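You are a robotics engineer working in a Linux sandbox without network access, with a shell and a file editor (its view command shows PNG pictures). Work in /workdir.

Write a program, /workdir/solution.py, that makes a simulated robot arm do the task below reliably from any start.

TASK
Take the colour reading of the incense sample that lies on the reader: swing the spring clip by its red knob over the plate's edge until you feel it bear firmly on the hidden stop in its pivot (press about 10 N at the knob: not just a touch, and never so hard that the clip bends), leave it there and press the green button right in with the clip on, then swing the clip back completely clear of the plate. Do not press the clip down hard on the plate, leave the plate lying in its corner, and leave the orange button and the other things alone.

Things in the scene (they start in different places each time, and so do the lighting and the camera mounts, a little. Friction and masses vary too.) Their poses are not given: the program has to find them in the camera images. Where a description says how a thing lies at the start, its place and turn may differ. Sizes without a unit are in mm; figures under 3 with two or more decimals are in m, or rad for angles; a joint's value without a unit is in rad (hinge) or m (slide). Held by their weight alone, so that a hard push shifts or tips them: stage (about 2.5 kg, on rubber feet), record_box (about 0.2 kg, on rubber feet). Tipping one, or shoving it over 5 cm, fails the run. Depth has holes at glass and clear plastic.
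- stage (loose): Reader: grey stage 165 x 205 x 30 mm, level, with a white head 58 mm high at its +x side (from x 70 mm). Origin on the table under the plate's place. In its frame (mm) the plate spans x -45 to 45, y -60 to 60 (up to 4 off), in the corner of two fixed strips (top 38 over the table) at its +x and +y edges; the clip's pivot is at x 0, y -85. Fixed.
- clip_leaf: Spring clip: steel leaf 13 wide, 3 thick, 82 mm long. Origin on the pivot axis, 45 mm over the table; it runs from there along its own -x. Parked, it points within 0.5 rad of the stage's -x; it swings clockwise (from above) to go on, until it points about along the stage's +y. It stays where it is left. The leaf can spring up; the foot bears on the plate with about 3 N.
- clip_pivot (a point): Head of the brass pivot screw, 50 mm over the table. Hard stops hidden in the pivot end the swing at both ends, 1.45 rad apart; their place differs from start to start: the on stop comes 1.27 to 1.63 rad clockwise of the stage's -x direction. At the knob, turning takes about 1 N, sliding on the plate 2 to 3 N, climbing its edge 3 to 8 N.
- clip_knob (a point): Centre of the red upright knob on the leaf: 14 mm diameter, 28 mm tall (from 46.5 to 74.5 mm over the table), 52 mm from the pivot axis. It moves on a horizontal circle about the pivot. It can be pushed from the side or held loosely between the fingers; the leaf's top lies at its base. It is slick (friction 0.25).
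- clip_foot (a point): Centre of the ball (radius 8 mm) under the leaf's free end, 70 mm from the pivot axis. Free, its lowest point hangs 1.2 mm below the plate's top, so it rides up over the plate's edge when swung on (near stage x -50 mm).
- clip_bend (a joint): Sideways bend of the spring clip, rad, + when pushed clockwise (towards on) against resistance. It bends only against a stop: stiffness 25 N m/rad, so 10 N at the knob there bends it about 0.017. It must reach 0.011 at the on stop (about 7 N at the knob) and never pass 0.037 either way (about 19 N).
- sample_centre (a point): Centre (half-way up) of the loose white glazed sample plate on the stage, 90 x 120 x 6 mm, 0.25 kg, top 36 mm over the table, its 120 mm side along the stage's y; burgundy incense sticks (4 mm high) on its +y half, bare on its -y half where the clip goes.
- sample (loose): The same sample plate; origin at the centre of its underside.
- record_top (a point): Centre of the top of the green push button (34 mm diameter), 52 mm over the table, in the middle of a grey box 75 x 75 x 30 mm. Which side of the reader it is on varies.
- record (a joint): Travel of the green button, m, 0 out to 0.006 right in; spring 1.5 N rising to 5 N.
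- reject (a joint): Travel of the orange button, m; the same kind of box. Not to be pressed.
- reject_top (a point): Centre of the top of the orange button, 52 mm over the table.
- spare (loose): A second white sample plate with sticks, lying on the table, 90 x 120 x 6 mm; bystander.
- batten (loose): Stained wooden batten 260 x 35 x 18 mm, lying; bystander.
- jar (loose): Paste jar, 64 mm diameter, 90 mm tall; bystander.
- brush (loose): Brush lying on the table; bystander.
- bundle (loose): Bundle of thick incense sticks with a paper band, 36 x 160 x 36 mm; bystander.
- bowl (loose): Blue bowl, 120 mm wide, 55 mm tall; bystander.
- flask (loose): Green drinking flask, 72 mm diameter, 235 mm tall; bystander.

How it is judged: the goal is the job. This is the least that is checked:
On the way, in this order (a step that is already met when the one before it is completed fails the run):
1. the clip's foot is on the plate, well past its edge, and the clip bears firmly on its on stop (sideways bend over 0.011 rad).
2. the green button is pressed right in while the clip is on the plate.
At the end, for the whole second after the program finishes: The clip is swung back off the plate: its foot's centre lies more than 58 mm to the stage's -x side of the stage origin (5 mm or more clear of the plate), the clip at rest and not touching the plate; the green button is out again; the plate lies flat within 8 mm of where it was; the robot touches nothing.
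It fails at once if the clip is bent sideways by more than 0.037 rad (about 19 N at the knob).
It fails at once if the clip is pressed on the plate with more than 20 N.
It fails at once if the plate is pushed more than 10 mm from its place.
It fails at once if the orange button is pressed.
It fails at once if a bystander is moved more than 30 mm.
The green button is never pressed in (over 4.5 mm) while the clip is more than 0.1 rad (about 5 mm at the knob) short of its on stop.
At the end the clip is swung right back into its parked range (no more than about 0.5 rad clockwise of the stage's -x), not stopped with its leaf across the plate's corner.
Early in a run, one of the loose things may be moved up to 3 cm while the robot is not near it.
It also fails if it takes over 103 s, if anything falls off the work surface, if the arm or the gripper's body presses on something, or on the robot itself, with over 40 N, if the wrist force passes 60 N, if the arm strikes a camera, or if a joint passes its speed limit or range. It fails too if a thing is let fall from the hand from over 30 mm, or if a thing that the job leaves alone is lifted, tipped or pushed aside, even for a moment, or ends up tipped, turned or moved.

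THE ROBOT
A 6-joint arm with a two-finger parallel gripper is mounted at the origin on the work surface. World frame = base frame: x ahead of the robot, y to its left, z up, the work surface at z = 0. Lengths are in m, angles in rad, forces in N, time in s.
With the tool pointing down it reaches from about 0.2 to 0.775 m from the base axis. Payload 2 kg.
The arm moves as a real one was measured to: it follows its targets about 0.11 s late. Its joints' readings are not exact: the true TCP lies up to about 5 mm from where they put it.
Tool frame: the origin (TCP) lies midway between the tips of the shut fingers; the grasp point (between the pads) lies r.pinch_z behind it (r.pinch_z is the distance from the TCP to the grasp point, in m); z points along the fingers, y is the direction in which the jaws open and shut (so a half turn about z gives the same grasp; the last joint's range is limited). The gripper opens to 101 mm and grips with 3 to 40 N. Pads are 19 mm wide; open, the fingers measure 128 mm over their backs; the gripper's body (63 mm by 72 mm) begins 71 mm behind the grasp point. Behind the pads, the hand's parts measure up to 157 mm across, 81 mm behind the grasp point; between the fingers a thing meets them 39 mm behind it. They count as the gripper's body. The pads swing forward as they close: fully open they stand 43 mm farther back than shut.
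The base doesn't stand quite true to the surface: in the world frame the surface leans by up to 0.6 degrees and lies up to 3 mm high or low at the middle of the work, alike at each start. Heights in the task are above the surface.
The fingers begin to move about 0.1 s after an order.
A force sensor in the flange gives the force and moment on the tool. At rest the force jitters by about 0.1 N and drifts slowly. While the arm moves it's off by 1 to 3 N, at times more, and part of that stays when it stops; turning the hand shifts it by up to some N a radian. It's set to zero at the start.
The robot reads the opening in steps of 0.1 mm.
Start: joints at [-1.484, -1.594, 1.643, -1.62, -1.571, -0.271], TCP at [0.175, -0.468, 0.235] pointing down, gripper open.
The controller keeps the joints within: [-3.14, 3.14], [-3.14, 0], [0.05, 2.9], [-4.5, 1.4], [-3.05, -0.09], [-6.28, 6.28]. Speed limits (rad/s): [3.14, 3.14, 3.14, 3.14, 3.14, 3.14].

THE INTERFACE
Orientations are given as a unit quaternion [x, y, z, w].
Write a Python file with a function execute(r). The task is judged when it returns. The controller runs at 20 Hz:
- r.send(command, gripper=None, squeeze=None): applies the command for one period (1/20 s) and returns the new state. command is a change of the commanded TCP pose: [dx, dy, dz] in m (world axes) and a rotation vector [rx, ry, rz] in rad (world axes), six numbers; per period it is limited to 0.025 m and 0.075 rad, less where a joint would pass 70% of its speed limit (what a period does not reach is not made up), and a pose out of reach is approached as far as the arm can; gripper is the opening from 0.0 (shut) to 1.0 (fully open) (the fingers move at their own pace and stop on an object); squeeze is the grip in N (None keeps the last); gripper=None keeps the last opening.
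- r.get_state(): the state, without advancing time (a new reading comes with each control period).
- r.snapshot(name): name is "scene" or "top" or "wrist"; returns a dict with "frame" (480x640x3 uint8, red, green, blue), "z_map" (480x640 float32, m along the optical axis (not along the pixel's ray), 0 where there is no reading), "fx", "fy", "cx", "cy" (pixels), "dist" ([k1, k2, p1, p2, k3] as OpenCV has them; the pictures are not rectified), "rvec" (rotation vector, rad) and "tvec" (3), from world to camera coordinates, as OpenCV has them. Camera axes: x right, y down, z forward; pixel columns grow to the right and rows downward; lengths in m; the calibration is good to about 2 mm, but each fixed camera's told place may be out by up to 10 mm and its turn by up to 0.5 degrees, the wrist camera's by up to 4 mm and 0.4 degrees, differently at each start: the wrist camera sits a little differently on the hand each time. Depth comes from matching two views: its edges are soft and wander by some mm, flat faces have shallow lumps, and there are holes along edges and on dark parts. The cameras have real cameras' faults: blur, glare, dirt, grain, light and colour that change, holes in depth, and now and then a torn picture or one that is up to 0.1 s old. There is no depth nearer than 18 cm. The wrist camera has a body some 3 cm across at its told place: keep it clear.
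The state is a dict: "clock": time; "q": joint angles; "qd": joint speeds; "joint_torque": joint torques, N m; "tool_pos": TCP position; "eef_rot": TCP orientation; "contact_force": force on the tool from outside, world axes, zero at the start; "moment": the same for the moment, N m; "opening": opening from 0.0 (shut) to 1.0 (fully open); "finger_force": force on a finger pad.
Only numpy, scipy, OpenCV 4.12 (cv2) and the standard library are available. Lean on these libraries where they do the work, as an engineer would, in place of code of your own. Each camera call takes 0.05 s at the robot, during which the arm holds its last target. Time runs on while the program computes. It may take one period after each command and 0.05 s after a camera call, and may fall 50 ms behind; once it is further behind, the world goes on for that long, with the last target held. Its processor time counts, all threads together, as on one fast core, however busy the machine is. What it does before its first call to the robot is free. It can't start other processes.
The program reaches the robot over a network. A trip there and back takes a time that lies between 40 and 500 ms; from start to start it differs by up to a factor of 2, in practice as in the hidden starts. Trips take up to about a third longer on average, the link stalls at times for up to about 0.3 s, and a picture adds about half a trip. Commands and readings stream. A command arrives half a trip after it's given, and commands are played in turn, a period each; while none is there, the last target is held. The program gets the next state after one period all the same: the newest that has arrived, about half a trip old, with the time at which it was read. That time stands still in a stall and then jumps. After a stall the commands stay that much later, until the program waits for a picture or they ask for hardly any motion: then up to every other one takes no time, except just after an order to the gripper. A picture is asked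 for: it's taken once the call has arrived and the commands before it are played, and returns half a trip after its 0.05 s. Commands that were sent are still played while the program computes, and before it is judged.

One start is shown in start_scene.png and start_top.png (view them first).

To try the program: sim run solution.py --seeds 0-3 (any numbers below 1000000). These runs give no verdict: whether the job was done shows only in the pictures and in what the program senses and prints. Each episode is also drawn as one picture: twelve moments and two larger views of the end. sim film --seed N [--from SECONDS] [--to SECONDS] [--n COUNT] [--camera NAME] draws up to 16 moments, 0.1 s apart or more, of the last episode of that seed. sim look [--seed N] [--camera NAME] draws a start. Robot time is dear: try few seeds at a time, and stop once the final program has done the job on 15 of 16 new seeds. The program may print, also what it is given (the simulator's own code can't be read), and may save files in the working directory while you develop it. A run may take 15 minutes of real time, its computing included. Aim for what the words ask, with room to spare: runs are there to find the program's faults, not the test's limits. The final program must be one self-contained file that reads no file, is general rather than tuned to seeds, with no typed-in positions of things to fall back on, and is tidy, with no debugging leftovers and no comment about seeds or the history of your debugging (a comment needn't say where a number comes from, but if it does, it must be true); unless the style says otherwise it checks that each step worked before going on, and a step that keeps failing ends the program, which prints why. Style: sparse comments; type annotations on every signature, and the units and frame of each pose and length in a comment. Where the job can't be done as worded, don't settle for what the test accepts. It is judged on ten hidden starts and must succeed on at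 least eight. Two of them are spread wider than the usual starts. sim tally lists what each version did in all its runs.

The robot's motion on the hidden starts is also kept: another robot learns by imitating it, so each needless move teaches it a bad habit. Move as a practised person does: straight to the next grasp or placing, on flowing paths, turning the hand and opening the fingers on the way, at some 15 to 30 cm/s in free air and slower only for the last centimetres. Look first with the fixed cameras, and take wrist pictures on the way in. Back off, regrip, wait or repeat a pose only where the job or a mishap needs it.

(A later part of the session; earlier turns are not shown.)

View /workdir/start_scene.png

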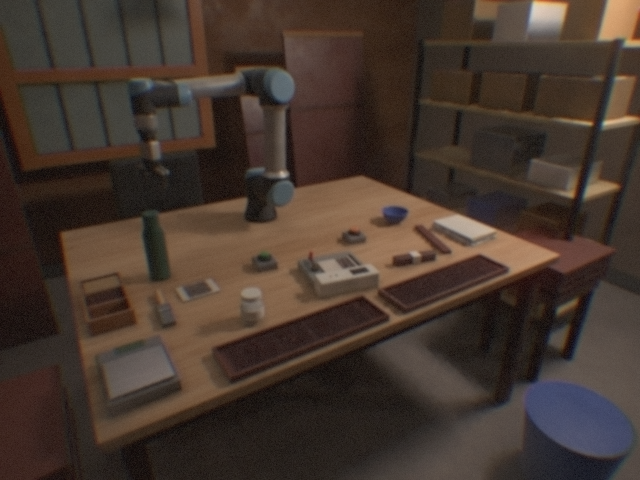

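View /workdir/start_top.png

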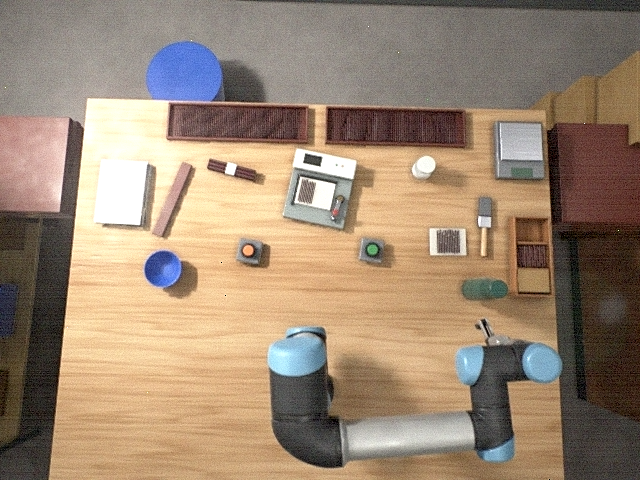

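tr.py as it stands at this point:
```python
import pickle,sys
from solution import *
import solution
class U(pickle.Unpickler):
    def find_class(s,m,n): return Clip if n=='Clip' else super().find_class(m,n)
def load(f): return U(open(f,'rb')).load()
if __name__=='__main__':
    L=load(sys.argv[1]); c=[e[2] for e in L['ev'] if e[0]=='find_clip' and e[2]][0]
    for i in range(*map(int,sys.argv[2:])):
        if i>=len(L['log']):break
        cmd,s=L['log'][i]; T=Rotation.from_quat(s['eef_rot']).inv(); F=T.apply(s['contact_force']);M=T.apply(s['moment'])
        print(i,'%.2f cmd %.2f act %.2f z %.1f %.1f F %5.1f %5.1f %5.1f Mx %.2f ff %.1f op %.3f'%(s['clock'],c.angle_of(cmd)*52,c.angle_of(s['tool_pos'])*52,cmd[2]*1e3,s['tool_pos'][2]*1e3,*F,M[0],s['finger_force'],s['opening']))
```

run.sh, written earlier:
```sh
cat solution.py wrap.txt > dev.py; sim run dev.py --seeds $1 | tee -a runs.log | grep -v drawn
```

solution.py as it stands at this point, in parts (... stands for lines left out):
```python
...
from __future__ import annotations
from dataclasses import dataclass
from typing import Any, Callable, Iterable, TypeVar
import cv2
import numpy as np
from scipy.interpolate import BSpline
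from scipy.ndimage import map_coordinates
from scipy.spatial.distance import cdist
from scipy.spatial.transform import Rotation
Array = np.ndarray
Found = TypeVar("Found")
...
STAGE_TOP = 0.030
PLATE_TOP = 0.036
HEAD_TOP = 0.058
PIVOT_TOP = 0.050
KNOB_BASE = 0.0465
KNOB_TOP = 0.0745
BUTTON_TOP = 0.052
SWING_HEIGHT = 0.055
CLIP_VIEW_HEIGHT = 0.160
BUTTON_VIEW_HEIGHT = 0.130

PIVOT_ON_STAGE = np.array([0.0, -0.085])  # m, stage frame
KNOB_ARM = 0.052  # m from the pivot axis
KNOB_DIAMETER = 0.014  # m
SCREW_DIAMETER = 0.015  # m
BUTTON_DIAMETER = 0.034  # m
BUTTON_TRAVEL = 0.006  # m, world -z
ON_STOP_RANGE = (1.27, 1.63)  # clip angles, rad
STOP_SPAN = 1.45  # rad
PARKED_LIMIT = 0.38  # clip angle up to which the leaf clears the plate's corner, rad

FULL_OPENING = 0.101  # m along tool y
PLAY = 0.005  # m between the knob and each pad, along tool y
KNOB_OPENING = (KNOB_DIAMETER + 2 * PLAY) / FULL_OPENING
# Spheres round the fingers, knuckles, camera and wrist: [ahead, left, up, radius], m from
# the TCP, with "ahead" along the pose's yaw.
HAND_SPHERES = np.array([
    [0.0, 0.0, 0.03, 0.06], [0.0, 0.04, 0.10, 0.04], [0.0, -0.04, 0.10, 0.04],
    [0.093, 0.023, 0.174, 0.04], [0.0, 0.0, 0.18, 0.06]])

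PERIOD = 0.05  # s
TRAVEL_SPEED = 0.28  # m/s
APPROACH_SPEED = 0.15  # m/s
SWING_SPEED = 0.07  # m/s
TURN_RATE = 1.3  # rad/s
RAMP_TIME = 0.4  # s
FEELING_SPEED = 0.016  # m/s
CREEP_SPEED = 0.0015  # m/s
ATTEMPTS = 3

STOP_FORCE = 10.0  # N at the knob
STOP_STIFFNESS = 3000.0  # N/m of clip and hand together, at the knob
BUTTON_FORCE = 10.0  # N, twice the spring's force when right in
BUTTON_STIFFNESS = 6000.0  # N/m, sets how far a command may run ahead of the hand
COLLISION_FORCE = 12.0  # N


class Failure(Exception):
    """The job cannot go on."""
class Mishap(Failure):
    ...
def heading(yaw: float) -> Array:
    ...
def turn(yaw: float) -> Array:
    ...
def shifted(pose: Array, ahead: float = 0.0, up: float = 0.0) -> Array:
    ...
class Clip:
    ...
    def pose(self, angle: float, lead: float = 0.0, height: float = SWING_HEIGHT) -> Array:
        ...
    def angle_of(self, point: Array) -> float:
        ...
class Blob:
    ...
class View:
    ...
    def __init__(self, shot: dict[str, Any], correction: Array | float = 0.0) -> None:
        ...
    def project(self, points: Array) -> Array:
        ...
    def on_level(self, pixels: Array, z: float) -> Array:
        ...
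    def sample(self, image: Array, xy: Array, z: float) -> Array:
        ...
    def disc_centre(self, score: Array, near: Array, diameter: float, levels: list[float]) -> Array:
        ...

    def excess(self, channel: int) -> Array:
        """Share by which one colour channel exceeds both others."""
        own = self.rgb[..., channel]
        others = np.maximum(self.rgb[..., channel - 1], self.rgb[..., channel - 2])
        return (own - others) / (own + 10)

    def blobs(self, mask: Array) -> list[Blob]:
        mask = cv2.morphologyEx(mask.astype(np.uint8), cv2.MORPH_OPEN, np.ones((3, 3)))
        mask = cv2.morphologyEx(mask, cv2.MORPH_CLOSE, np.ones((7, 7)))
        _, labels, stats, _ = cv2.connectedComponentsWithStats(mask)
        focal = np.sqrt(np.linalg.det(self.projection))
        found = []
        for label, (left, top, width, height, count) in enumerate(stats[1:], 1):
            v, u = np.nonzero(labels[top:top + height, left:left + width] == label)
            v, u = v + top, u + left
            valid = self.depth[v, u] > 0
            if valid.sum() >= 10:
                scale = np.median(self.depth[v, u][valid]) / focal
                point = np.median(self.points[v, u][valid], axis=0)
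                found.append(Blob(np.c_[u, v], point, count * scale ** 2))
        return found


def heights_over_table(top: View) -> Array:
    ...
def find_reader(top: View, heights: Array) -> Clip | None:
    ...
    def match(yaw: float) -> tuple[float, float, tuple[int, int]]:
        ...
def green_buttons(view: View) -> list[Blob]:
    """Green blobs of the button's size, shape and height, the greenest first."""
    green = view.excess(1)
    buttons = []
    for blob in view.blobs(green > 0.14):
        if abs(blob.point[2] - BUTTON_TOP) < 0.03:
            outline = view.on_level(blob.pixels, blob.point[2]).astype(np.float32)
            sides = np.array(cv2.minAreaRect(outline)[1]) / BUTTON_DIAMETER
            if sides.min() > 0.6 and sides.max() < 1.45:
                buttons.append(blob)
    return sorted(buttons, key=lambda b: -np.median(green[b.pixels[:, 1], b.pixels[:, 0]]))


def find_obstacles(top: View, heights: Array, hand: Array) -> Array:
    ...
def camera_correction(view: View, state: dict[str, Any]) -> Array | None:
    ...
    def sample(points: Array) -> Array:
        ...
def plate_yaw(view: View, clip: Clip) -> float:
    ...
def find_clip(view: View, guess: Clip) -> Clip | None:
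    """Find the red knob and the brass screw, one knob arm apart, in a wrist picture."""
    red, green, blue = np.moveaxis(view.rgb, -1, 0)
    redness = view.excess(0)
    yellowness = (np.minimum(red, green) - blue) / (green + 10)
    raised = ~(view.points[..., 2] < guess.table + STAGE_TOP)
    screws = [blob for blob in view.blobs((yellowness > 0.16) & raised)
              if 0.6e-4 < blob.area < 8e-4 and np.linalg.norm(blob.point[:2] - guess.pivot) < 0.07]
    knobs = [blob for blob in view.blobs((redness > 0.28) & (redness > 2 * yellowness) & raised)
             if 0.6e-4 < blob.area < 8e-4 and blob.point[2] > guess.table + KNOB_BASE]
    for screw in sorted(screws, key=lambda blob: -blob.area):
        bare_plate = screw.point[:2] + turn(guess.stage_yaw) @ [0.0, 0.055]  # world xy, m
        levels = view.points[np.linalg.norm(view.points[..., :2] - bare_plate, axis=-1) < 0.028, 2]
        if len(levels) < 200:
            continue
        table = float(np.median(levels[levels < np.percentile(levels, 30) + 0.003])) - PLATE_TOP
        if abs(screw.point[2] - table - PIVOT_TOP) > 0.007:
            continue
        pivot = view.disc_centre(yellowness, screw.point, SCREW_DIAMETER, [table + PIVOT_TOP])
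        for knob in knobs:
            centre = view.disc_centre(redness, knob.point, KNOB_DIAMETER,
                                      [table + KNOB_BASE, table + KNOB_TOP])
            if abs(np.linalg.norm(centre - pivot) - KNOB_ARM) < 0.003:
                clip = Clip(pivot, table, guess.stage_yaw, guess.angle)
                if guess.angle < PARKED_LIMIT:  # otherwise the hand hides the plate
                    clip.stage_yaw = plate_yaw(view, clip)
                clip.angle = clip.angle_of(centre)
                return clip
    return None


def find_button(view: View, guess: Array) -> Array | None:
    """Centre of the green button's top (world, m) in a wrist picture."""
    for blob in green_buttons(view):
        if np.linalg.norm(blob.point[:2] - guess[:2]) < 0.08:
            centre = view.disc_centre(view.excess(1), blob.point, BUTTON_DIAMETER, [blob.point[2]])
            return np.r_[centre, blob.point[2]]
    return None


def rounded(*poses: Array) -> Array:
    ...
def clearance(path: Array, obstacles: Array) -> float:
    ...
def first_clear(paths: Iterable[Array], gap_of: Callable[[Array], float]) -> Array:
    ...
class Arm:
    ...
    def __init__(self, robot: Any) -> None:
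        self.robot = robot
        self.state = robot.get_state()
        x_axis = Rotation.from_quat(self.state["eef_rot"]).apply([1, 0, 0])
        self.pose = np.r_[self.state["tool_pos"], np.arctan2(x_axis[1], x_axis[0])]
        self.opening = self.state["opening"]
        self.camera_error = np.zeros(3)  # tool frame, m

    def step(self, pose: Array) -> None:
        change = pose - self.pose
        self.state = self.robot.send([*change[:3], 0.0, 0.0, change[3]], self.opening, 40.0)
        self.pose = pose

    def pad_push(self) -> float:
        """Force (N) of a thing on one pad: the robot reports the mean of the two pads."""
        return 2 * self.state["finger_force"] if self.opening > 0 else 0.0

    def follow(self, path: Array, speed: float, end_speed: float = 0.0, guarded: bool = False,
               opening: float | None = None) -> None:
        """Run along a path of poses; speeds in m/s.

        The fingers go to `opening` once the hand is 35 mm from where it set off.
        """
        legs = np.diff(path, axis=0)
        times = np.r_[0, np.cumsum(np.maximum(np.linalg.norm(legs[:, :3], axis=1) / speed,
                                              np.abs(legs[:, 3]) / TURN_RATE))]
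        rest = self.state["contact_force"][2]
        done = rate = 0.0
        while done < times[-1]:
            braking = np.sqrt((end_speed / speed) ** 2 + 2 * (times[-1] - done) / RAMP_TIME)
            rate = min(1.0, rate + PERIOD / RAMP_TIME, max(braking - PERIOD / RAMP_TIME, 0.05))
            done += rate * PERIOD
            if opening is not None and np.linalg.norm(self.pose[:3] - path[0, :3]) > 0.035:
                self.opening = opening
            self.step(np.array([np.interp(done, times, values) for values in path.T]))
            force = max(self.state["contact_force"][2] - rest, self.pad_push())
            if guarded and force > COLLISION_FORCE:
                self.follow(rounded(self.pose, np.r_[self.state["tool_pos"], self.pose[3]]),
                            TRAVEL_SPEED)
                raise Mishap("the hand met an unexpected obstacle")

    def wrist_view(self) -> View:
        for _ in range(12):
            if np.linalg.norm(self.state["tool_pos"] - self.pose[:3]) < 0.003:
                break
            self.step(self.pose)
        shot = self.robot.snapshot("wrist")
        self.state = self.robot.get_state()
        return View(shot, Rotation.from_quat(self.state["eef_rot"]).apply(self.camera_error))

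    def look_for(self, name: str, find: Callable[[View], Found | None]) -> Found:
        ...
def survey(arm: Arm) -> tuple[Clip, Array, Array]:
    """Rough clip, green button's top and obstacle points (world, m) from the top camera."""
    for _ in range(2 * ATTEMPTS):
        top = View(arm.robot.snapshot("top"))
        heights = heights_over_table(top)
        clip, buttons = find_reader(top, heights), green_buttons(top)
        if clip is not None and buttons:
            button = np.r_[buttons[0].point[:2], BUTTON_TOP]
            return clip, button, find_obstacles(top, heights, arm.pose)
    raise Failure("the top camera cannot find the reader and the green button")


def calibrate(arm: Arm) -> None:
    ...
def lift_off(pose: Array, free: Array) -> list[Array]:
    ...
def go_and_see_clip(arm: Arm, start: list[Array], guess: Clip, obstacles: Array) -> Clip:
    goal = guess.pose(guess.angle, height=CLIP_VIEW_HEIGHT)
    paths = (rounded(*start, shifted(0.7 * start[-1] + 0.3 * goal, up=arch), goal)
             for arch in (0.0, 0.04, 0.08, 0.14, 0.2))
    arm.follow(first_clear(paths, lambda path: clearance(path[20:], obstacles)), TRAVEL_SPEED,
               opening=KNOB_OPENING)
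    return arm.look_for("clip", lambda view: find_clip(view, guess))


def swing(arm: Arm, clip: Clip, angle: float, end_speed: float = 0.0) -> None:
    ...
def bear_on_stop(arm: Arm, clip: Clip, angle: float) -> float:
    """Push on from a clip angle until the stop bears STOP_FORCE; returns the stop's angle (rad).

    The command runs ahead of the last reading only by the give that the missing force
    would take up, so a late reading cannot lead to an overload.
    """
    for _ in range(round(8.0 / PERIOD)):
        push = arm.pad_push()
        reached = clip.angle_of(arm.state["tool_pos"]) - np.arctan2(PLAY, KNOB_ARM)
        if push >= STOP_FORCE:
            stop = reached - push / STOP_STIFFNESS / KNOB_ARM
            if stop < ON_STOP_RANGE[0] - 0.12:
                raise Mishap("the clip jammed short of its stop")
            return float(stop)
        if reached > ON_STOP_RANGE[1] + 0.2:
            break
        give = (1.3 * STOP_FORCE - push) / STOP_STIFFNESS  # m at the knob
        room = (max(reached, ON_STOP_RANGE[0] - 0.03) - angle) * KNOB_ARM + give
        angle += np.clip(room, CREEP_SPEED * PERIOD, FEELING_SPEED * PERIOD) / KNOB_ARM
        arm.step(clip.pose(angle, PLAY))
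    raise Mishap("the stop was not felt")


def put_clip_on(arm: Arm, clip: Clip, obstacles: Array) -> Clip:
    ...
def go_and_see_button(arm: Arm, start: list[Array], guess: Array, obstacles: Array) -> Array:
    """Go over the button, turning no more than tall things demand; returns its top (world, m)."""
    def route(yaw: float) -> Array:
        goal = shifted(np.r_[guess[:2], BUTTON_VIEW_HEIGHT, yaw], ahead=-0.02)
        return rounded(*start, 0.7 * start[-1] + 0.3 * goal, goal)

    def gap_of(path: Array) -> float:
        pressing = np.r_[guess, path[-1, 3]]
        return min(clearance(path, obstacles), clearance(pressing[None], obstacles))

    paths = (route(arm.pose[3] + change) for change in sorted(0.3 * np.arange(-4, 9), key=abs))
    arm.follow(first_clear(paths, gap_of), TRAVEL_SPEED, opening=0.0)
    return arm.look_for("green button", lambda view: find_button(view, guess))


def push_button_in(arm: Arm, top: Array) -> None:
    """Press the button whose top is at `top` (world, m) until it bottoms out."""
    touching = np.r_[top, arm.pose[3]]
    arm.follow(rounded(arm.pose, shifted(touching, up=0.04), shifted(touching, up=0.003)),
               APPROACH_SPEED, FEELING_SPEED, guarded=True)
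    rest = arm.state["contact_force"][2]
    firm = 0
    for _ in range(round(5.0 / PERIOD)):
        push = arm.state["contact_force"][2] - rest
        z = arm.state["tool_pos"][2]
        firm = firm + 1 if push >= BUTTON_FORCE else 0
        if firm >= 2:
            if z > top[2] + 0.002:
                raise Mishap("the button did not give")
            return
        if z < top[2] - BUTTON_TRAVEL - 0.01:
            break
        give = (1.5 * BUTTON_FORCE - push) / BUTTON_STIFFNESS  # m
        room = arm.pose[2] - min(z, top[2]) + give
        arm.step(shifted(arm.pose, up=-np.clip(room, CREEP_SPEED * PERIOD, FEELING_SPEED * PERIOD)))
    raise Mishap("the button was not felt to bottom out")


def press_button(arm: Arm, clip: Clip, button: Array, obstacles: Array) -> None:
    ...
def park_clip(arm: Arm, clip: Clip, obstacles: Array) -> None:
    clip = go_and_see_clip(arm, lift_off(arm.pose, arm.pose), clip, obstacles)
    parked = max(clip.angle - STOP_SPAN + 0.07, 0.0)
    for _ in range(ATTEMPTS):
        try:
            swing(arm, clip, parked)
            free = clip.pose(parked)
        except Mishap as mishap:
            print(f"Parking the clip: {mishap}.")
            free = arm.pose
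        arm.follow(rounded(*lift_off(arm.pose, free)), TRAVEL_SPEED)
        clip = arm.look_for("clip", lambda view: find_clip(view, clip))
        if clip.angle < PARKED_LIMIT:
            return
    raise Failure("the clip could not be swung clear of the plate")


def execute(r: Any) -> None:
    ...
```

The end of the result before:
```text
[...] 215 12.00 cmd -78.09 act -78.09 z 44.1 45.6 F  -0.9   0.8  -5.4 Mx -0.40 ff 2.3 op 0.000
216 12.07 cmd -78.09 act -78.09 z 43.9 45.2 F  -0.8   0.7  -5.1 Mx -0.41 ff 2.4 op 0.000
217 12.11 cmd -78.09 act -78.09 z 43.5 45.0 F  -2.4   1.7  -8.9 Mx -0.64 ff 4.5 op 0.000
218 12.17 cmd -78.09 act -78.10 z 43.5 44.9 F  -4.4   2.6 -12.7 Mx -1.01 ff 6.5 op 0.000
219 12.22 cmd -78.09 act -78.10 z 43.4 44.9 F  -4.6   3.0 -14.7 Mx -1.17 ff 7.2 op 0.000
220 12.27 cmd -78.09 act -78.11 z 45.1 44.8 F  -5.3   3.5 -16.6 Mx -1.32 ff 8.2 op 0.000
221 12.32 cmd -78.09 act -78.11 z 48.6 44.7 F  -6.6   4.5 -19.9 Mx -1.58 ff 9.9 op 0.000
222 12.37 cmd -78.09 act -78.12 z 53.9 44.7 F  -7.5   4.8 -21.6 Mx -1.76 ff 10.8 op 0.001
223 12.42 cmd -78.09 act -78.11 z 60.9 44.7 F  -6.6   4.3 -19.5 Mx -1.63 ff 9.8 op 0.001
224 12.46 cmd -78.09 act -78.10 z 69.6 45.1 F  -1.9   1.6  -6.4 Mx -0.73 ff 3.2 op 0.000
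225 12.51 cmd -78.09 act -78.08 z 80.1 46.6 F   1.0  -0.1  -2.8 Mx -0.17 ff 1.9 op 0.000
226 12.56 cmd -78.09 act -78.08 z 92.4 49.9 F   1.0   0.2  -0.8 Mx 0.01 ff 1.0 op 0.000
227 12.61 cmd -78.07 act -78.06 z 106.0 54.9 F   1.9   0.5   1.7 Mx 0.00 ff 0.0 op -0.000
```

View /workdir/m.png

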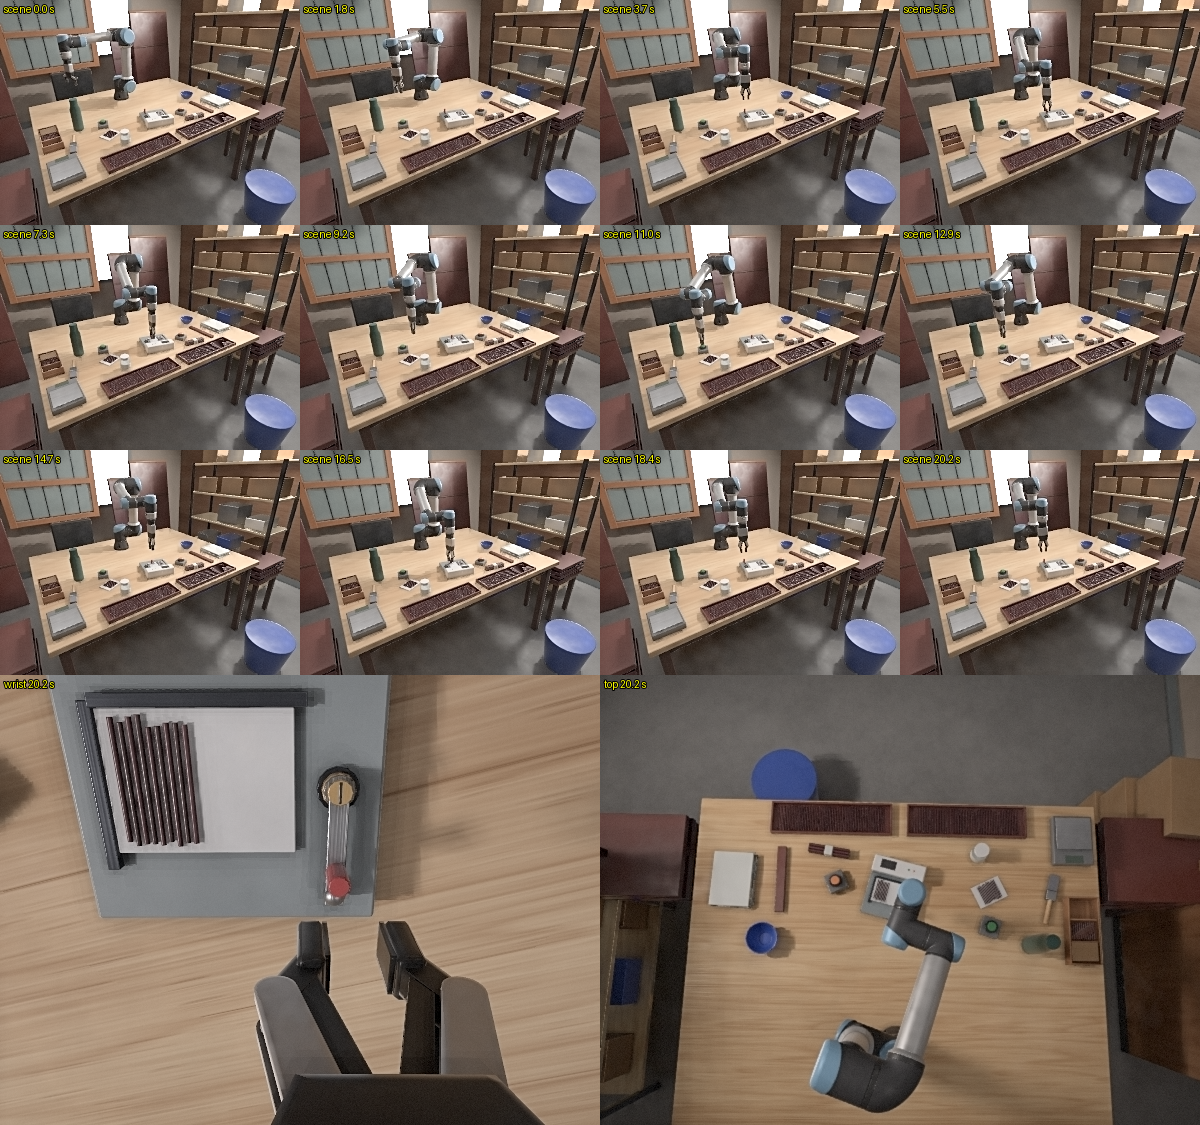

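```bash
cd /workdir; python3 - <<'E'
s=open('solution.py').read()
def rep(a,b):
    global s
    assert s.count(a)==1,a
    s=s.replace(a,b)
rep("SWING_HEIGHT = 0.055","SWING_HEIGHT = 0.057")
rep("BUTTON_FORCE = 10.0  # N, twice the spring's force when right in","BUTTON_FORCE = 8.0  # N, well over the spring's force when right in")
rep('''        """Force (N) of a thing on one pad: the robot reports the mean of the two pads."""
        return 2 * self.state["finger_force"] if self.opening > 0 else 0.0''','''        """Total force (N) on the two pads, of which the robot reports the mean."""
        return 2 * self.state["finger_force"]''')
rep('''    rest = arm.state["contact_force"][2]
    firm = 0
''','')
rep('''        push = arm.state["contact_force"][2] - rest
''','''        push = arm.pad_push()
''')
rep('''        firm = firm + 1 if push >= BUTTON_FORCE else 0
        if firm >= 2:''','''        if push >= BUTTON_FORCE:''')
rep("shifted(touching, up=0.003)","shifted(touching, up=0.004)")
rep("(1.5 * BUTTON_FORCE - push)","(1.8 * BUTTON_FORCE - push)")
rep('''        x_axis = Rotation.from_quat(self.state["eef_rot"]).apply([1, 0, 0])
        self.pose = np.r_[self.state["tool_pos"], np.arctan2(x_axis[1], x_axis[0])]
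''','''        self.pose = self.measured_pose(0.0)
''')
rep('''    def step(self''','''    def measured_pose(self, near_yaw: float) -> Array:
        x, y = Rotation.from_quat(self.state["eef_rot"]).apply([1, 0, 0])[:2] @ turn(near_yaw)
        return np.r_[self.state["tool_pos"], near_yaw + np.arctan2(y, x)]

    def step(self''')
rep('''                self.follow(rounded(self.pose, np.r_[self.state["tool_pos"], self.pose[3]]),
                            TRAVEL_SPEED)''','''                self.follow(rounded(self.pose, self.measured_pose(self.pose[3])), TRAVEL_SPEED)''')
rep('''        self.state = self.robot.get_state()
''','''        self.state = self.robot.get_state()
        if np.abs(self.state["qd"]).max() < 0.01:  # the controller may have cut commands short
            self.pose = self.measured_pose(self.pose[3])
''')
rep('''    clip = go_and_see_clip(arm, lift_off(arm.pose, arm.pose), clip, obstacles)
    parked = max(clip.angle - STOP_SPAN + 0.07, 0.0)
''','''    """Swing the clip from its on stop back to just short of its off stop."""
    parked = max(clip.angle - STOP_SPAN + 0.06, 0.0)  # clip angle, rad
    clip = go_and_see_clip(arm, lift_off(arm.pose, arm.pose), clip, obstacles)
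''')
rep('''    def blobs(self, mask''','''    def balance(self, grey: Array) -> None:
        """Remove the light's colour cast, given a mask of mostly grey or white pixels."""
        if grey.any():
            pixels = self.rgb[grey][::10] + 1
            self.rgb /= np.median(pixels / pixels.mean(axis=1, keepdims=True), axis=0)

    def blobs(self, mask''')
a=s.index("    red, green, blue = np.moveaxis(view.rgb");b=s.index("        bare_plate")
s=s[:a]+'''    view.balance(view.points[..., 2] > guess.table + STAGE_TOP / 2)
    red, green, blue = np.moveaxis(view.rgb, -1, 0)
    redness = view.excess(0)
    yellowness = (np.minimum(red, green) - blue) / (green + 10)
    raised = ~(view.points[..., 2] < guess.table + STAGE_TOP)
    screws = [blob for level in (0.2, 0.1) for blob in view.blobs((yellowness > level) & raised)
              if 0.6e-4 < blob.area < 8e-4 and np.linalg.norm(blob.point[:2] - guess.pivot) < 0.07]
    knobs = [blob for level in (0.28, 0.15)
             for blob in view.blobs((redness > np.maximum(level, 2 * yellowness)) & raised)
             if 0.6e-4 < blob.area < 8e-4 and blob.point[2] > guess.table + KNOB_BASE]
    for screw in screws:
'''+s[b:]
rep("    for blob in view.blobs(green > 0.14):","    for blob in (blob for level in (0.25, 0.14, 0.07) for blob in view.blobs(green > level)):")
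open('solution.py','w').write(s)
E
cat > t3.py <<'E'
from tr import *
import glob
rng=np.random.default_rng(0)
def harsh(s):
    f=s['frame'].astype('f4')*rng.uniform(.5,1.3)*rng.uniform(.87,1.13,3); h=rng.uniform(0,.25); f=f*(1-h)+255*h
    f=cv2.GaussianBlur(f,(0,0),rng.uniform(.3,1.4))+rng.normal(0,rng.uniform(0,7),f.shape)
    return dict(s,frame=f.clip(0,255).astype('u1'))
E={k:[] for k in ['top','cal','piv','ang','yaw','btn']}
def add(k,a,b): E[k].append(np.nan if a is None else np.linalg.norm(a-b))
for f in glob.glob('d/q_*'):
    D=pickle.load(open(f,'rb'));top=View(D['top']);g=find_reader(top,heights_over_table(top));b0=green_buttons(top)[0].point
    c0=camera_correction(View(D['w0']),D['s0']);k0=find_clip(View(D['w1']),g)
    for i in range(12):
        b=green_buttons(View(harsh(D['top'])));add('top',b[0].point if b else None,b0)
        add('cal',camera_correction(View(harsh(D['w0'])),D['s0']),c0)
        k=find_clip(View(harsh(D['w1'])),Clip(g.pivot+rng.uniform(-.02,.02,2),0,g.stage_yaw+rng.uniform(-.2,.2),.19))
        add('piv',k and k.pivot,k0.pivot);add('ang',k and k.angle-k.stage_yaw,k0.angle-k0.stage_yaw);add('yaw',k and k.stage_yaw,k0.stage_yaw)
for f in glob.glob('d/r_3713*'):
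    L=load(f);_,n,b0=[e for e in L['ev'] if e[0]=='find_button'][0];s=[x for x in L['shots'] if x[1]==n][0][2];b0=find_button(View(s),b0)
    for i in range(12):add('btn',find_button(View(harsh(s)),b0),b0)
for k,v in E.items():print(k,len(v),'miss',np.isnan(v).sum(),'worst',(np.sort(np.nan_to_num(v))[-4:]*1e3).round(1))
E
python3 t3.py; sh run.sh 3-8
```

```text
top 72 miss 2 worst [3.6 3.7 3.8 4. ]
cal 72 miss 0 worst [0.5 0.5 0.5 1.1]
piv 72 miss 0 worst [0.2 0.2 0.3 0.3]
ang 72 miss 0 worst [5.1 5.1 5.2 7.1]
yaw 72 miss 0 worst [1.7 1.7 1.8 4.5]
btn 36 miss 0 worst [0.4 0.5 0.6 0.8]
seed 3: ran (21.12 s, 0.35 s of it while the program computed)
  peaks (forces smoothed over 0.04 s; joint_speed as a share of its limit): {'wrist_N': 18.05, 'joint_speed': 0.45}
  printed:
    camera_correction 0 [ 0.2 -0.4  4.6]
    find_reader 0 [ 640.4 -186.2] tab 0.0 yaw 0.048 ang 0.190
    find_clip 49 [ 626.5 -172.8] tab -3.7 yaw 0.056 ang 0.112
    bear_on_stop 141 1.5595656968823852
    find_button 198 [448.9 368.7  49.8]
    find_clip 289 [ 628.5 -172.7] tab -3.7 yaw 0.056 ang 1.529
    find_clip 363 [ 626.5 -172.7] tab -3.7 yaw 0.056 ang 0.196
    Reading taken and clip parked.
    d/r_53059619.pkl
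seed 4: ran (20.18 s, 0.36 s of it while the program computed)
  peaks (forces smoothed over 0.04 s; joint_speed as a share of its limit): {'wrist_N': 13.05, 'joint_speed': 0.44}
  printed:
    camera_correction 0 [ 0.4 -0.4 -0.2]
    find_reader 0 [585.1  -3.6] tab 0.0 yaw -0.252 ang 0.190
    find_clip 56 [580.7  -1. ] tab -4.0 yaw -0.240 ang 0.290
    bear_on_stop 168 1.6265963428525816
    find_button 205 [ 668.  -185.3   46.9]
    find_clip 273 [583.1  -1.7] tab -3.7 yaw -0.240 ang 1.580
    find_clip 346 [580.9  -1.1] tab -3.9 yaw -0.240 ang 0.263
    Reading taken and clip parked.
    d/r_54593213.pkl
seed 5: ran (17.57 s, 0.41 s of it while the program computed)
  peaks (forces smoothed over 0.04 s; joint_speed as a share of its limit): {'wrist_N': 18.4, 'joint_speed': 0.45}
  printed:
    camera_correction 0 [-1.6 -1.2  0.8]
    find_reader 0 [624.3 -50.4] tab 0.0 yaw -0.142 ang 0.190
    find_clip 55 [616.7 -48. ] tab -4.7 yaw -0.126 ang 0.129
    bear_on_stop 124 1.305273178439012
    find_button 154 [ 544.2 -164.2   46.8]
    find_clip 216 [617.5 -47.4] tab -4.7 yaw -0.126 ang 1.282
    find_clip 289 [616.6 -48.2] tab -4.5 yaw -0.126 ang 0.023
    Reading taken and clip parked.
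    d/r_53872386.pkl
seed 6: ran (20.16 s, 0.31 s of it while the program computed)
  peaks (forces smoothed over 0.04 s; joint_speed as a share of its limit): {'wrist_N': 15.37, 'joint_speed': 0.45}
  printed:
    camera_correction 0 [ 0.6 -1.2  5.6]
    find_reader 0 [605.1 -73.3] tab 0.0 yaw -0.102 ang 0.190
    find_clip 57 [590.3 -67.2] tab -0.9 yaw -0.067 ang 0.094
    bear_on_stop 150 1.5370202340704182
    find_button 181 [ 608.2 -199.6   49.8]
    find_clip 259 [591.8 -67.6] tab -0.8 yaw -0.067 ang 1.507
    find_clip 337 [590.2 -67.2] tab -1.1 yaw -0.067 ang 0.163
    Reading taken and clip parked.
    d/r_55251858.pkl
seed 7: ran (18.42 s, 0.35 s of it while the program computed)
  peaks (forces smoothed over 0.04 s; joint_speed as a share of its limit): {'wrist_N': 13.11, 'joint_speed': 0.45}
  printed:
    camera_correction 0 [0.8 0.8 3.6]
    find_reader 0 [ 621.3 -139.9] tab 0.0 yaw 0.178 ang 0.190
    find_clip 51 [ 606.2 -140.5] tab -3.5 yaw 0.234 ang -0.024
    bear_on_stop 132 1.417749594541135
    find_button 160 [ 651.7 -237.7   47.8]
    find_clip 232 [ 607.7 -139.6] tab -3.4 yaw 0.234 ang 1.381
    find_clip 307 [ 606.2 -140.6] tab -3.5 yaw 0.234 ang 0.059
    Reading taken and clip parked.
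    d/r_54710608.pkl
seed 8: ran (20.32 s, 0.28 s of it while the program computed)
  peaks (forces smoothed over 0.04 s; joint_speed as a share of its limit): {'wrist_N': 13.85, 'joint_speed': 0.46}
  printed:
    camera_correction 0 [1.8 1.  3.8]
    find_reader 0 [552.2 -42.7] tab 0.0 yaw 0.158 ang 0.190
    find_clip 55 [534.  -37.4] tab -2.4 yaw 0.178 ang -0.001
    bear_on_stop 131 1.3261296291145106
    find_button 175 [ 609.5 -345.4   47.9]
    find_clip 263 [534.3 -36.7] tab -2.3 yaw 0.178 ang 1.307
    find_clip 339 [534.  -37.4] tab -2.5 yaw 0.178 ang 0.018
    Reading taken and clip parked.
    d/r_54767915.pkl
6 run
```

```bash
cd /workdir; cat > audit.py <<'E'
from tr import *
import re
runs={int(a):(b,c) for a,b,c in re.findall(r'seed (\d+): (.*?)\n.*?(d/r_\d+.pkl)',open('runs.log').read(),re.S)}
ims=[]
for seed in range(int(sys.argv[1]),int(sys.argv[2])+1):
    L=load(runs[seed][1]);ev=[e for e in L['ev'] if e[2] is not None];G=lambda n:[e for e in ev if e[0]==n]
    ff=np.array([2*s['finger_force'] for _,s in L['log']]);P=np.array([s['tool_pos'] for _,s in L['log']]);z=P[:,2]
    X=Rotation.from_quat([s['eef_rot'] for _,s in L['log']]).apply([1,0,0]);path=np.c_[P,np.arctan2(X[:,1],X[:,0])]
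    try: cl=G('find_clip');st=G('bear_on_stop')[0];b=G('find_button')[0][1];r=cl[-2][1]
    except IndexError: print(seed,'INCOMPLETE');continue
    zz=z[b:r][ff[b:r]>.5]
    top=View([x for x in L['shots'] if x[0]=='top'][-1][2]);ob=find_obstacles(top,heights_over_table(top),P[0])
    flat=[]
    for e in (cl[0],cl[-1]):
        sh=[x for x in L['shots'] if x[1]==e[1]][-1];v=View(sh[2],Rotation.from_quat(sh[3]['eef_rot']).apply(G('camera_correction')[0][2]));c=e[2]
        g=np.moveaxis(np.mgrid[.06:-.1:-.0005,.07:-.11:-.0005],0,-1);flat.append(np.nan_to_num(v.sample(v.rgb,c.pivot+(g-PIVOT_ON_STAGE)@turn(c.stage_yaw).T,c.table+PLATE_TOP)))
    m=cv2.matchTemplate(flat[1][110:236,10:230],flat[0][130:216,30:210],cv2.TM_CCOEFF_NORMED);d=(np.array(cv2.minMaxLoc(m)[3])-20)*.5
    ims.append(cv2.putText(cv2.resize(np.hstack(flat)[...,::-1].astype('u1'),None,fx=.66,fy=.66),str(seed),(5,200),0,.7,(0,255,255),2))
    print(seed,runs[seed][0][:12],'pics',len(L['shots']),'climb %.1f stop %.1f lift %.1f | btn %.1f N %.1f mm | park %.1f | felt-seen %.3f end %.2f | plate'%(ff[:st[1]-25].max(),ff[:b].max(),ff[st[1]+9:b].max(),ff[b:r].max(),np.ptp(zz)*1e3,ff[r:].max(),st[2]-cl[-2][2].angle,cl[-1][2].angle),d,'gap %.0f'%(1e3*clearance(path,ob)))
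while len(ims)%4: ims.append(ims[0]*0)
cv2.imwrite('m.png',np.vstack([np.hstack(ims[i:i+4]) for i in range(0,len(ims),4)]))
E
python3 audit.py 3 8; python3 tr.py d/r_54593213.pkl 152 180
```

View /workdir/m.png

```text
3 ran (21.12 s pics 6 climb 3.2 stop 11.1 lift 0.0 | btn 16.9 N 6.4 mm | park 2.7 | felt-seen 0.031 end 0.20 | plate [-1.5 -3. ] gap 66
4 ran (20.18 s pics 6 climb 3.1 stop 11.1 lift 0.0 | btn 12.3 N 6.1 mm | park 2.5 | felt-seen 0.046 end 0.26 | plate [-1.  -1.5] gap 116
5 ran (17.57 s pics 6 climb 1.6 stop 11.1 lift 0.0 | btn 16.2 N 6.2 mm | park 2.4 | felt-seen 0.024 end 0.02 | plate [-1. -2.] gap 87
6 ran (20.16 s pics 6 climb 3.5 stop 11.1 lift 0.0 | btn 14.8 N 6.3 mm | park 2.7 | felt-seen 0.030 end 0.16 | plate [ 0.  -0.5] gap 100
7 ran (18.42 s pics 6 climb 2.9 stop 10.8 lift 0.0 | btn 12.5 N 6.1 mm | park 2.4 | felt-seen 0.036 end 0.06 | plate [-1.5 -3. ] gap 106
8 ran (20.32 s pics 6 climb 3.3 stop 11.2 lift 0.0 | btn 13.3 N 5.9 mm | park 2.4 | felt-seen 0.019 end 0.02 | plate [-0.5 -1. ] gap 58
152 8.47 cmd 91.31 act 88.08 z 53.0 53.0 F  -3.7   3.5  -0.4 Mx -0.68 ff 0.9 op 0.238
153 8.52 cmd 91.80 act 88.42 z 53.0 53.0 F  -3.6   3.6  -0.1 Mx -0.65 ff 0.9 op 0.238
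154 8.57 cmd 92.14 act 88.86 z 53.0 53.0 F  -3.4   3.3   0.3 Mx -0.65 ff 1.0 op 0.238
155 8.62 cmd 92.58 act 89.33 z 53.0 53.0 F  -3.1   2.6  -0.4 Mx -0.67 ff 1.0 op 0.238
156 8.68 cmd 93.05 act 89.91 z 53.0 53.0 F  -3.3   2.5  -0.3 Mx -0.64 ff 1.0 op 0.238
157 8.72 cmd 93.63 act 90.30 z 53.0 52.9 F  -3.5   3.6  -0.6 Mx -0.82 ff 1.2 op 0.238
158 8.78 cmd 93.88 act 90.59 z 53.0 52.9 F  -3.4   4.4  -1.3 Mx -1.12 ff 1.6 op 0.238
159 8.82 cmd 93.95 act 90.92 z 53.0 52.9 F  -2.5   5.5  -1.5 Mx -1.44 ff 2.1 op 0.238
160 8.88 cmd 94.03 act 91.24 z 53.0 52.9 F  -2.7   6.4  -2.7 Mx -1.77 ff 2.6 op 0.238
161 8.93 cmd 94.10 act 91.55 z 53.0 52.9 F  -2.6   7.7  -3.6 Mx -2.10 ff 3.1 op 0.239
162 8.97 cmd 94.18 act 91.90 z 53.0 52.9 F  -2.7   8.2  -3.5 Mx -2.41 ff 3.6 op 0.239
163 9.03 cmd 94.25 act 92.29 z 53.0 52.9 F  -2.9  10.0  -4.0 Mx -2.81 ff 4.2 op 0.239
164 9.07 cmd 94.33 act 92.58 z 53.0 52.8 F  -1.9  10.5  -4.9 Mx -3.10 ff 4.7 op 0.239
165 9.12 cmd 94.40 act 92.76 z 53.0 52.8 F  -2.2  11.2  -5.6 Mx -3.28 ff 4.9 op 0.239
166 9.16 cmd 94.48 act 92.84 z 53.0 52.8 F  -2.7  11.5  -5.6 Mx -3.30 ff 4.9 op 0.239
167 9.22 cmd 94.55 act 92.94 z 53.0 52.8 F  -2.4  11.3  -6.3 Mx -3.38 ff 5.1 op 0.239
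168 9.28 cmd 93.72 act 93.01 z 53.1 52.8 F  -2.0  12.1  -5.9 Mx -3.52 ff 5.2 op 0.239
169 9.32 cmd 92.03 act 93.05 z 53.5 52.8 F  -2.1  12.2  -5.5 Mx -3.49 ff 5.2 op 0.239
170 9.38 cmd 89.49 act 93.13 z 54.6 52.8 F  -1.9  12.7  -6.3 Mx -3.64 ff 5.4 op 0.239
171 9.42 cmd 86.10 act 93.18 z 58.4 52.8 F  -2.2  12.8  -5.5 Mx -3.58 ff 5.3 op 0.239
172 9.47 cmd 84.61 act 93.22 z 66.9 52.8 F  -1.9  12.7  -6.5 Mx -3.72 ff 5.6 op 0.239
173 9.53 cmd 84.61 act 93.26 z 77.4 52.8 F  -1.8  12.3  -6.2 Mx -3.62 ff 5.4 op 0.239
174 9.57 cmd 84.61 act 93.02 z 89.7 52.8 F  -2.1   9.5  -4.4 Mx -2.83 ff 4.3 op 0.239
175 9.62 cmd 84.61 act 92.42 z 103.7 52.9 F  -2.5   7.3  -1.1 Mx -2.16 ff 3.3 op 0.239
176 9.68 cmd 85.87 act 90.61 z 117.4 53.5 F  -3.5   2.3   1.2 Mx -0.63 ff 1.0 op 0.238
177 9.72 cmd 92.36 act 89.03 z 127.8 55.1 F  -3.3   1.1   0.7 Mx -0.00 ff 0.0 op 0.238
178 9.77 cmd 106.12 act 86.68 z 132.0 59.4 F  -3.2   1.7   1.1 Mx -0.11 ff 0.0 op 0.238
179 9.82 cmd 127.20 act 85.21 z 132.5 66.7 F  -2.6   0.3   2.1 Mx -0.08 ff 0.0 op 0.238
```

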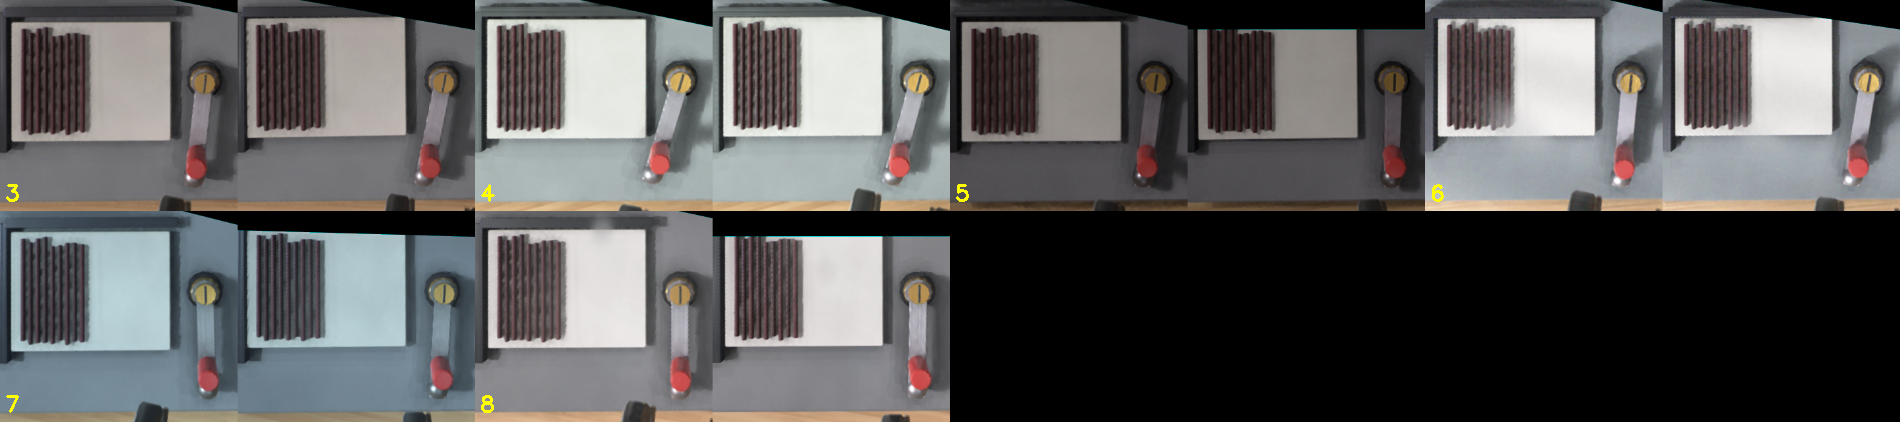

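```bash
cd /workdir; python3 - <<'E'
s=open('solution.py').read()
def rep(a,b):
    global s
    assert s.count(a)==1,a
    s=s.replace(a,b)
rep('''        clip, buttons = find_reader(top, heights), green_buttons(top)
        if clip is not None and buttons:
''','''        clip = find_reader(top, heights)
        if clip is None:
            continue
        origin = clip.pivot - turn(clip.stage_yaw) @ PIVOT_ON_STAGE
        top.balance(np.linalg.norm(top.points[..., :2] - origin, axis=-1) < 0.09)
        buttons = green_buttons(top)
        if buttons:
''')
rep("[0.0, 0.0, 0.03, 0.06]","[0.0, 0.0, 0.03, 0.04]");rep("[0.0, 0.0, 0.18, 0.06]","[0.0, 0.0, 0.18, 0.05]")
rep('''    arm.follow(first_clear(paths, lambda path: clearance(path[20:], obstacles)), TRAVEL_SPEED,
               opening=KNOB_OPENING)
''','''    # The paths begin alike, so only what follows is compared.
    chosen = first_clear(paths, lambda path: clearance(path[len(path) // 6:], obstacles))
    arm.follow(chosen, TRAVEL_SPEED, opening=KNOB_OPENING)
''')
rep('''    goal = guess.pose(guess.angle''','''    """Leave through the poses `start`, stop over the knob and locate the clip."""
    goal = guess.pose(guess.angle''')
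open('solution.py','w').write(s)
E
cat solution.py - wrap.txt > fault.py <<'E'
_s0=survey;_b0=find_button;_c0=find_clip;_n={'b':0,'c':0}
def survey(a):
    c,b,o=_s0(a); d=np.array([.04,.015])*(1 if c.stage_yaw>0 else -1.4); c.pivot=c.pivot+d; b[:2]+=d[::-1]*.8; return c,b,o
def find_button(v,g):
    b=_b0(v,g)
    if b is not None:
        _n['b']+=1
        if _n['b']==1: b[2]+=.025
    return b
def find_clip(v,g):
    c=_c0(v,Clip(g.pivot,0,g.stage_yaw,g.angle))
    if c:
        _n['c']+=1
        if _n['c'] in (1,3): c.table+=.028
    return c
E
sim run fault.py --seeds 1-2 | tee -a runs.log
```

```text
seed 1: ran (36.93 s, 0.44 s of it while the program computed)
  peaks (forces smoothed over 0.04 s; joint_speed as a share of its limit): {'wrist_N': 14.57, 'joint_speed': 0.45}
  printed:
    camera_correction 0 [2.4 2.4 3.4]
    find_reader 0 [585.4 -55.2] tab 0.0 yaw 0.288 ang 0.190
    find_clip 54 [579.7 -70.9] tab 27.0 yaw 0.283 ang 0.034
    Putting the clip on: the stop was not felt.
    find_clip 194 [578.7 -70.6] tab -1.0 yaw 0.279 ang 0.018
    bear_on_stop 282 1.4900804316877883
    find_button 332 [598.6 353.5  76.4]
    Pressing the button: the button was not felt to bottom out.
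    find_button 418 [598.1 352.4  51.5]
    find_clip 506 [580.5 -70.7] tab 26.9 yaw 0.279 ang 1.465
    find_clip 576 [578.8 -70.4] tab -1.0 yaw 0.279 ang 1.455
    find_clip 664 [579.  -70.7] tab -1.1 yaw 0.279 ang 0.128
    Reading taken and clip parked.
    d/r_54157708.pkl
seed 2: ran (38.03 s, 0.37 s of it while the program computed)
  peaks (forces smoothed over 0.04 s; joint_speed as a share of its limit): {'wrist_N': 18.68, 'joint_speed': 0.56}
  printed:
    camera_correction 0 [ 4.  -1.   2.6]
    find_reader 0 [571.7 -49. ] tab 0.0 yaw -0.232 ang 0.190
    find_clip 50 [547.1 -44.7] tab 26.9 yaw -0.241 ang 0.110
    Putting the clip on: the stop was not felt.
    find_clip 191 [547.2 -45.1] tab -0.9 yaw -0.239 ang 0.113
    bear_on_stop 272 1.3872862542775035
    find_button 327 [ 448.6 -354.2   75. ]
    Pressing the button: the button was not felt to bottom out.
    find_button 419 [ 449.1 -353.4   49.8]
    find_clip 517 [548.  -45.1] tab 27.4 yaw -0.239 ang 1.366
    find_clip 591 [547.2 -45.1] tab -1.1 yaw -0.239 ang 1.331
    find_clip 678 [547.3 -45. ] tab -1.1 yaw -0.239 ang 0.013
    Reading taken and clip parked.
    d/r_55723177.pkl
seed 1 drawn, picture: /workdir/pics/film_28_1.png
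seed 2 drawn, picture: /workdir/pics/film_28_2.png
2 run
```

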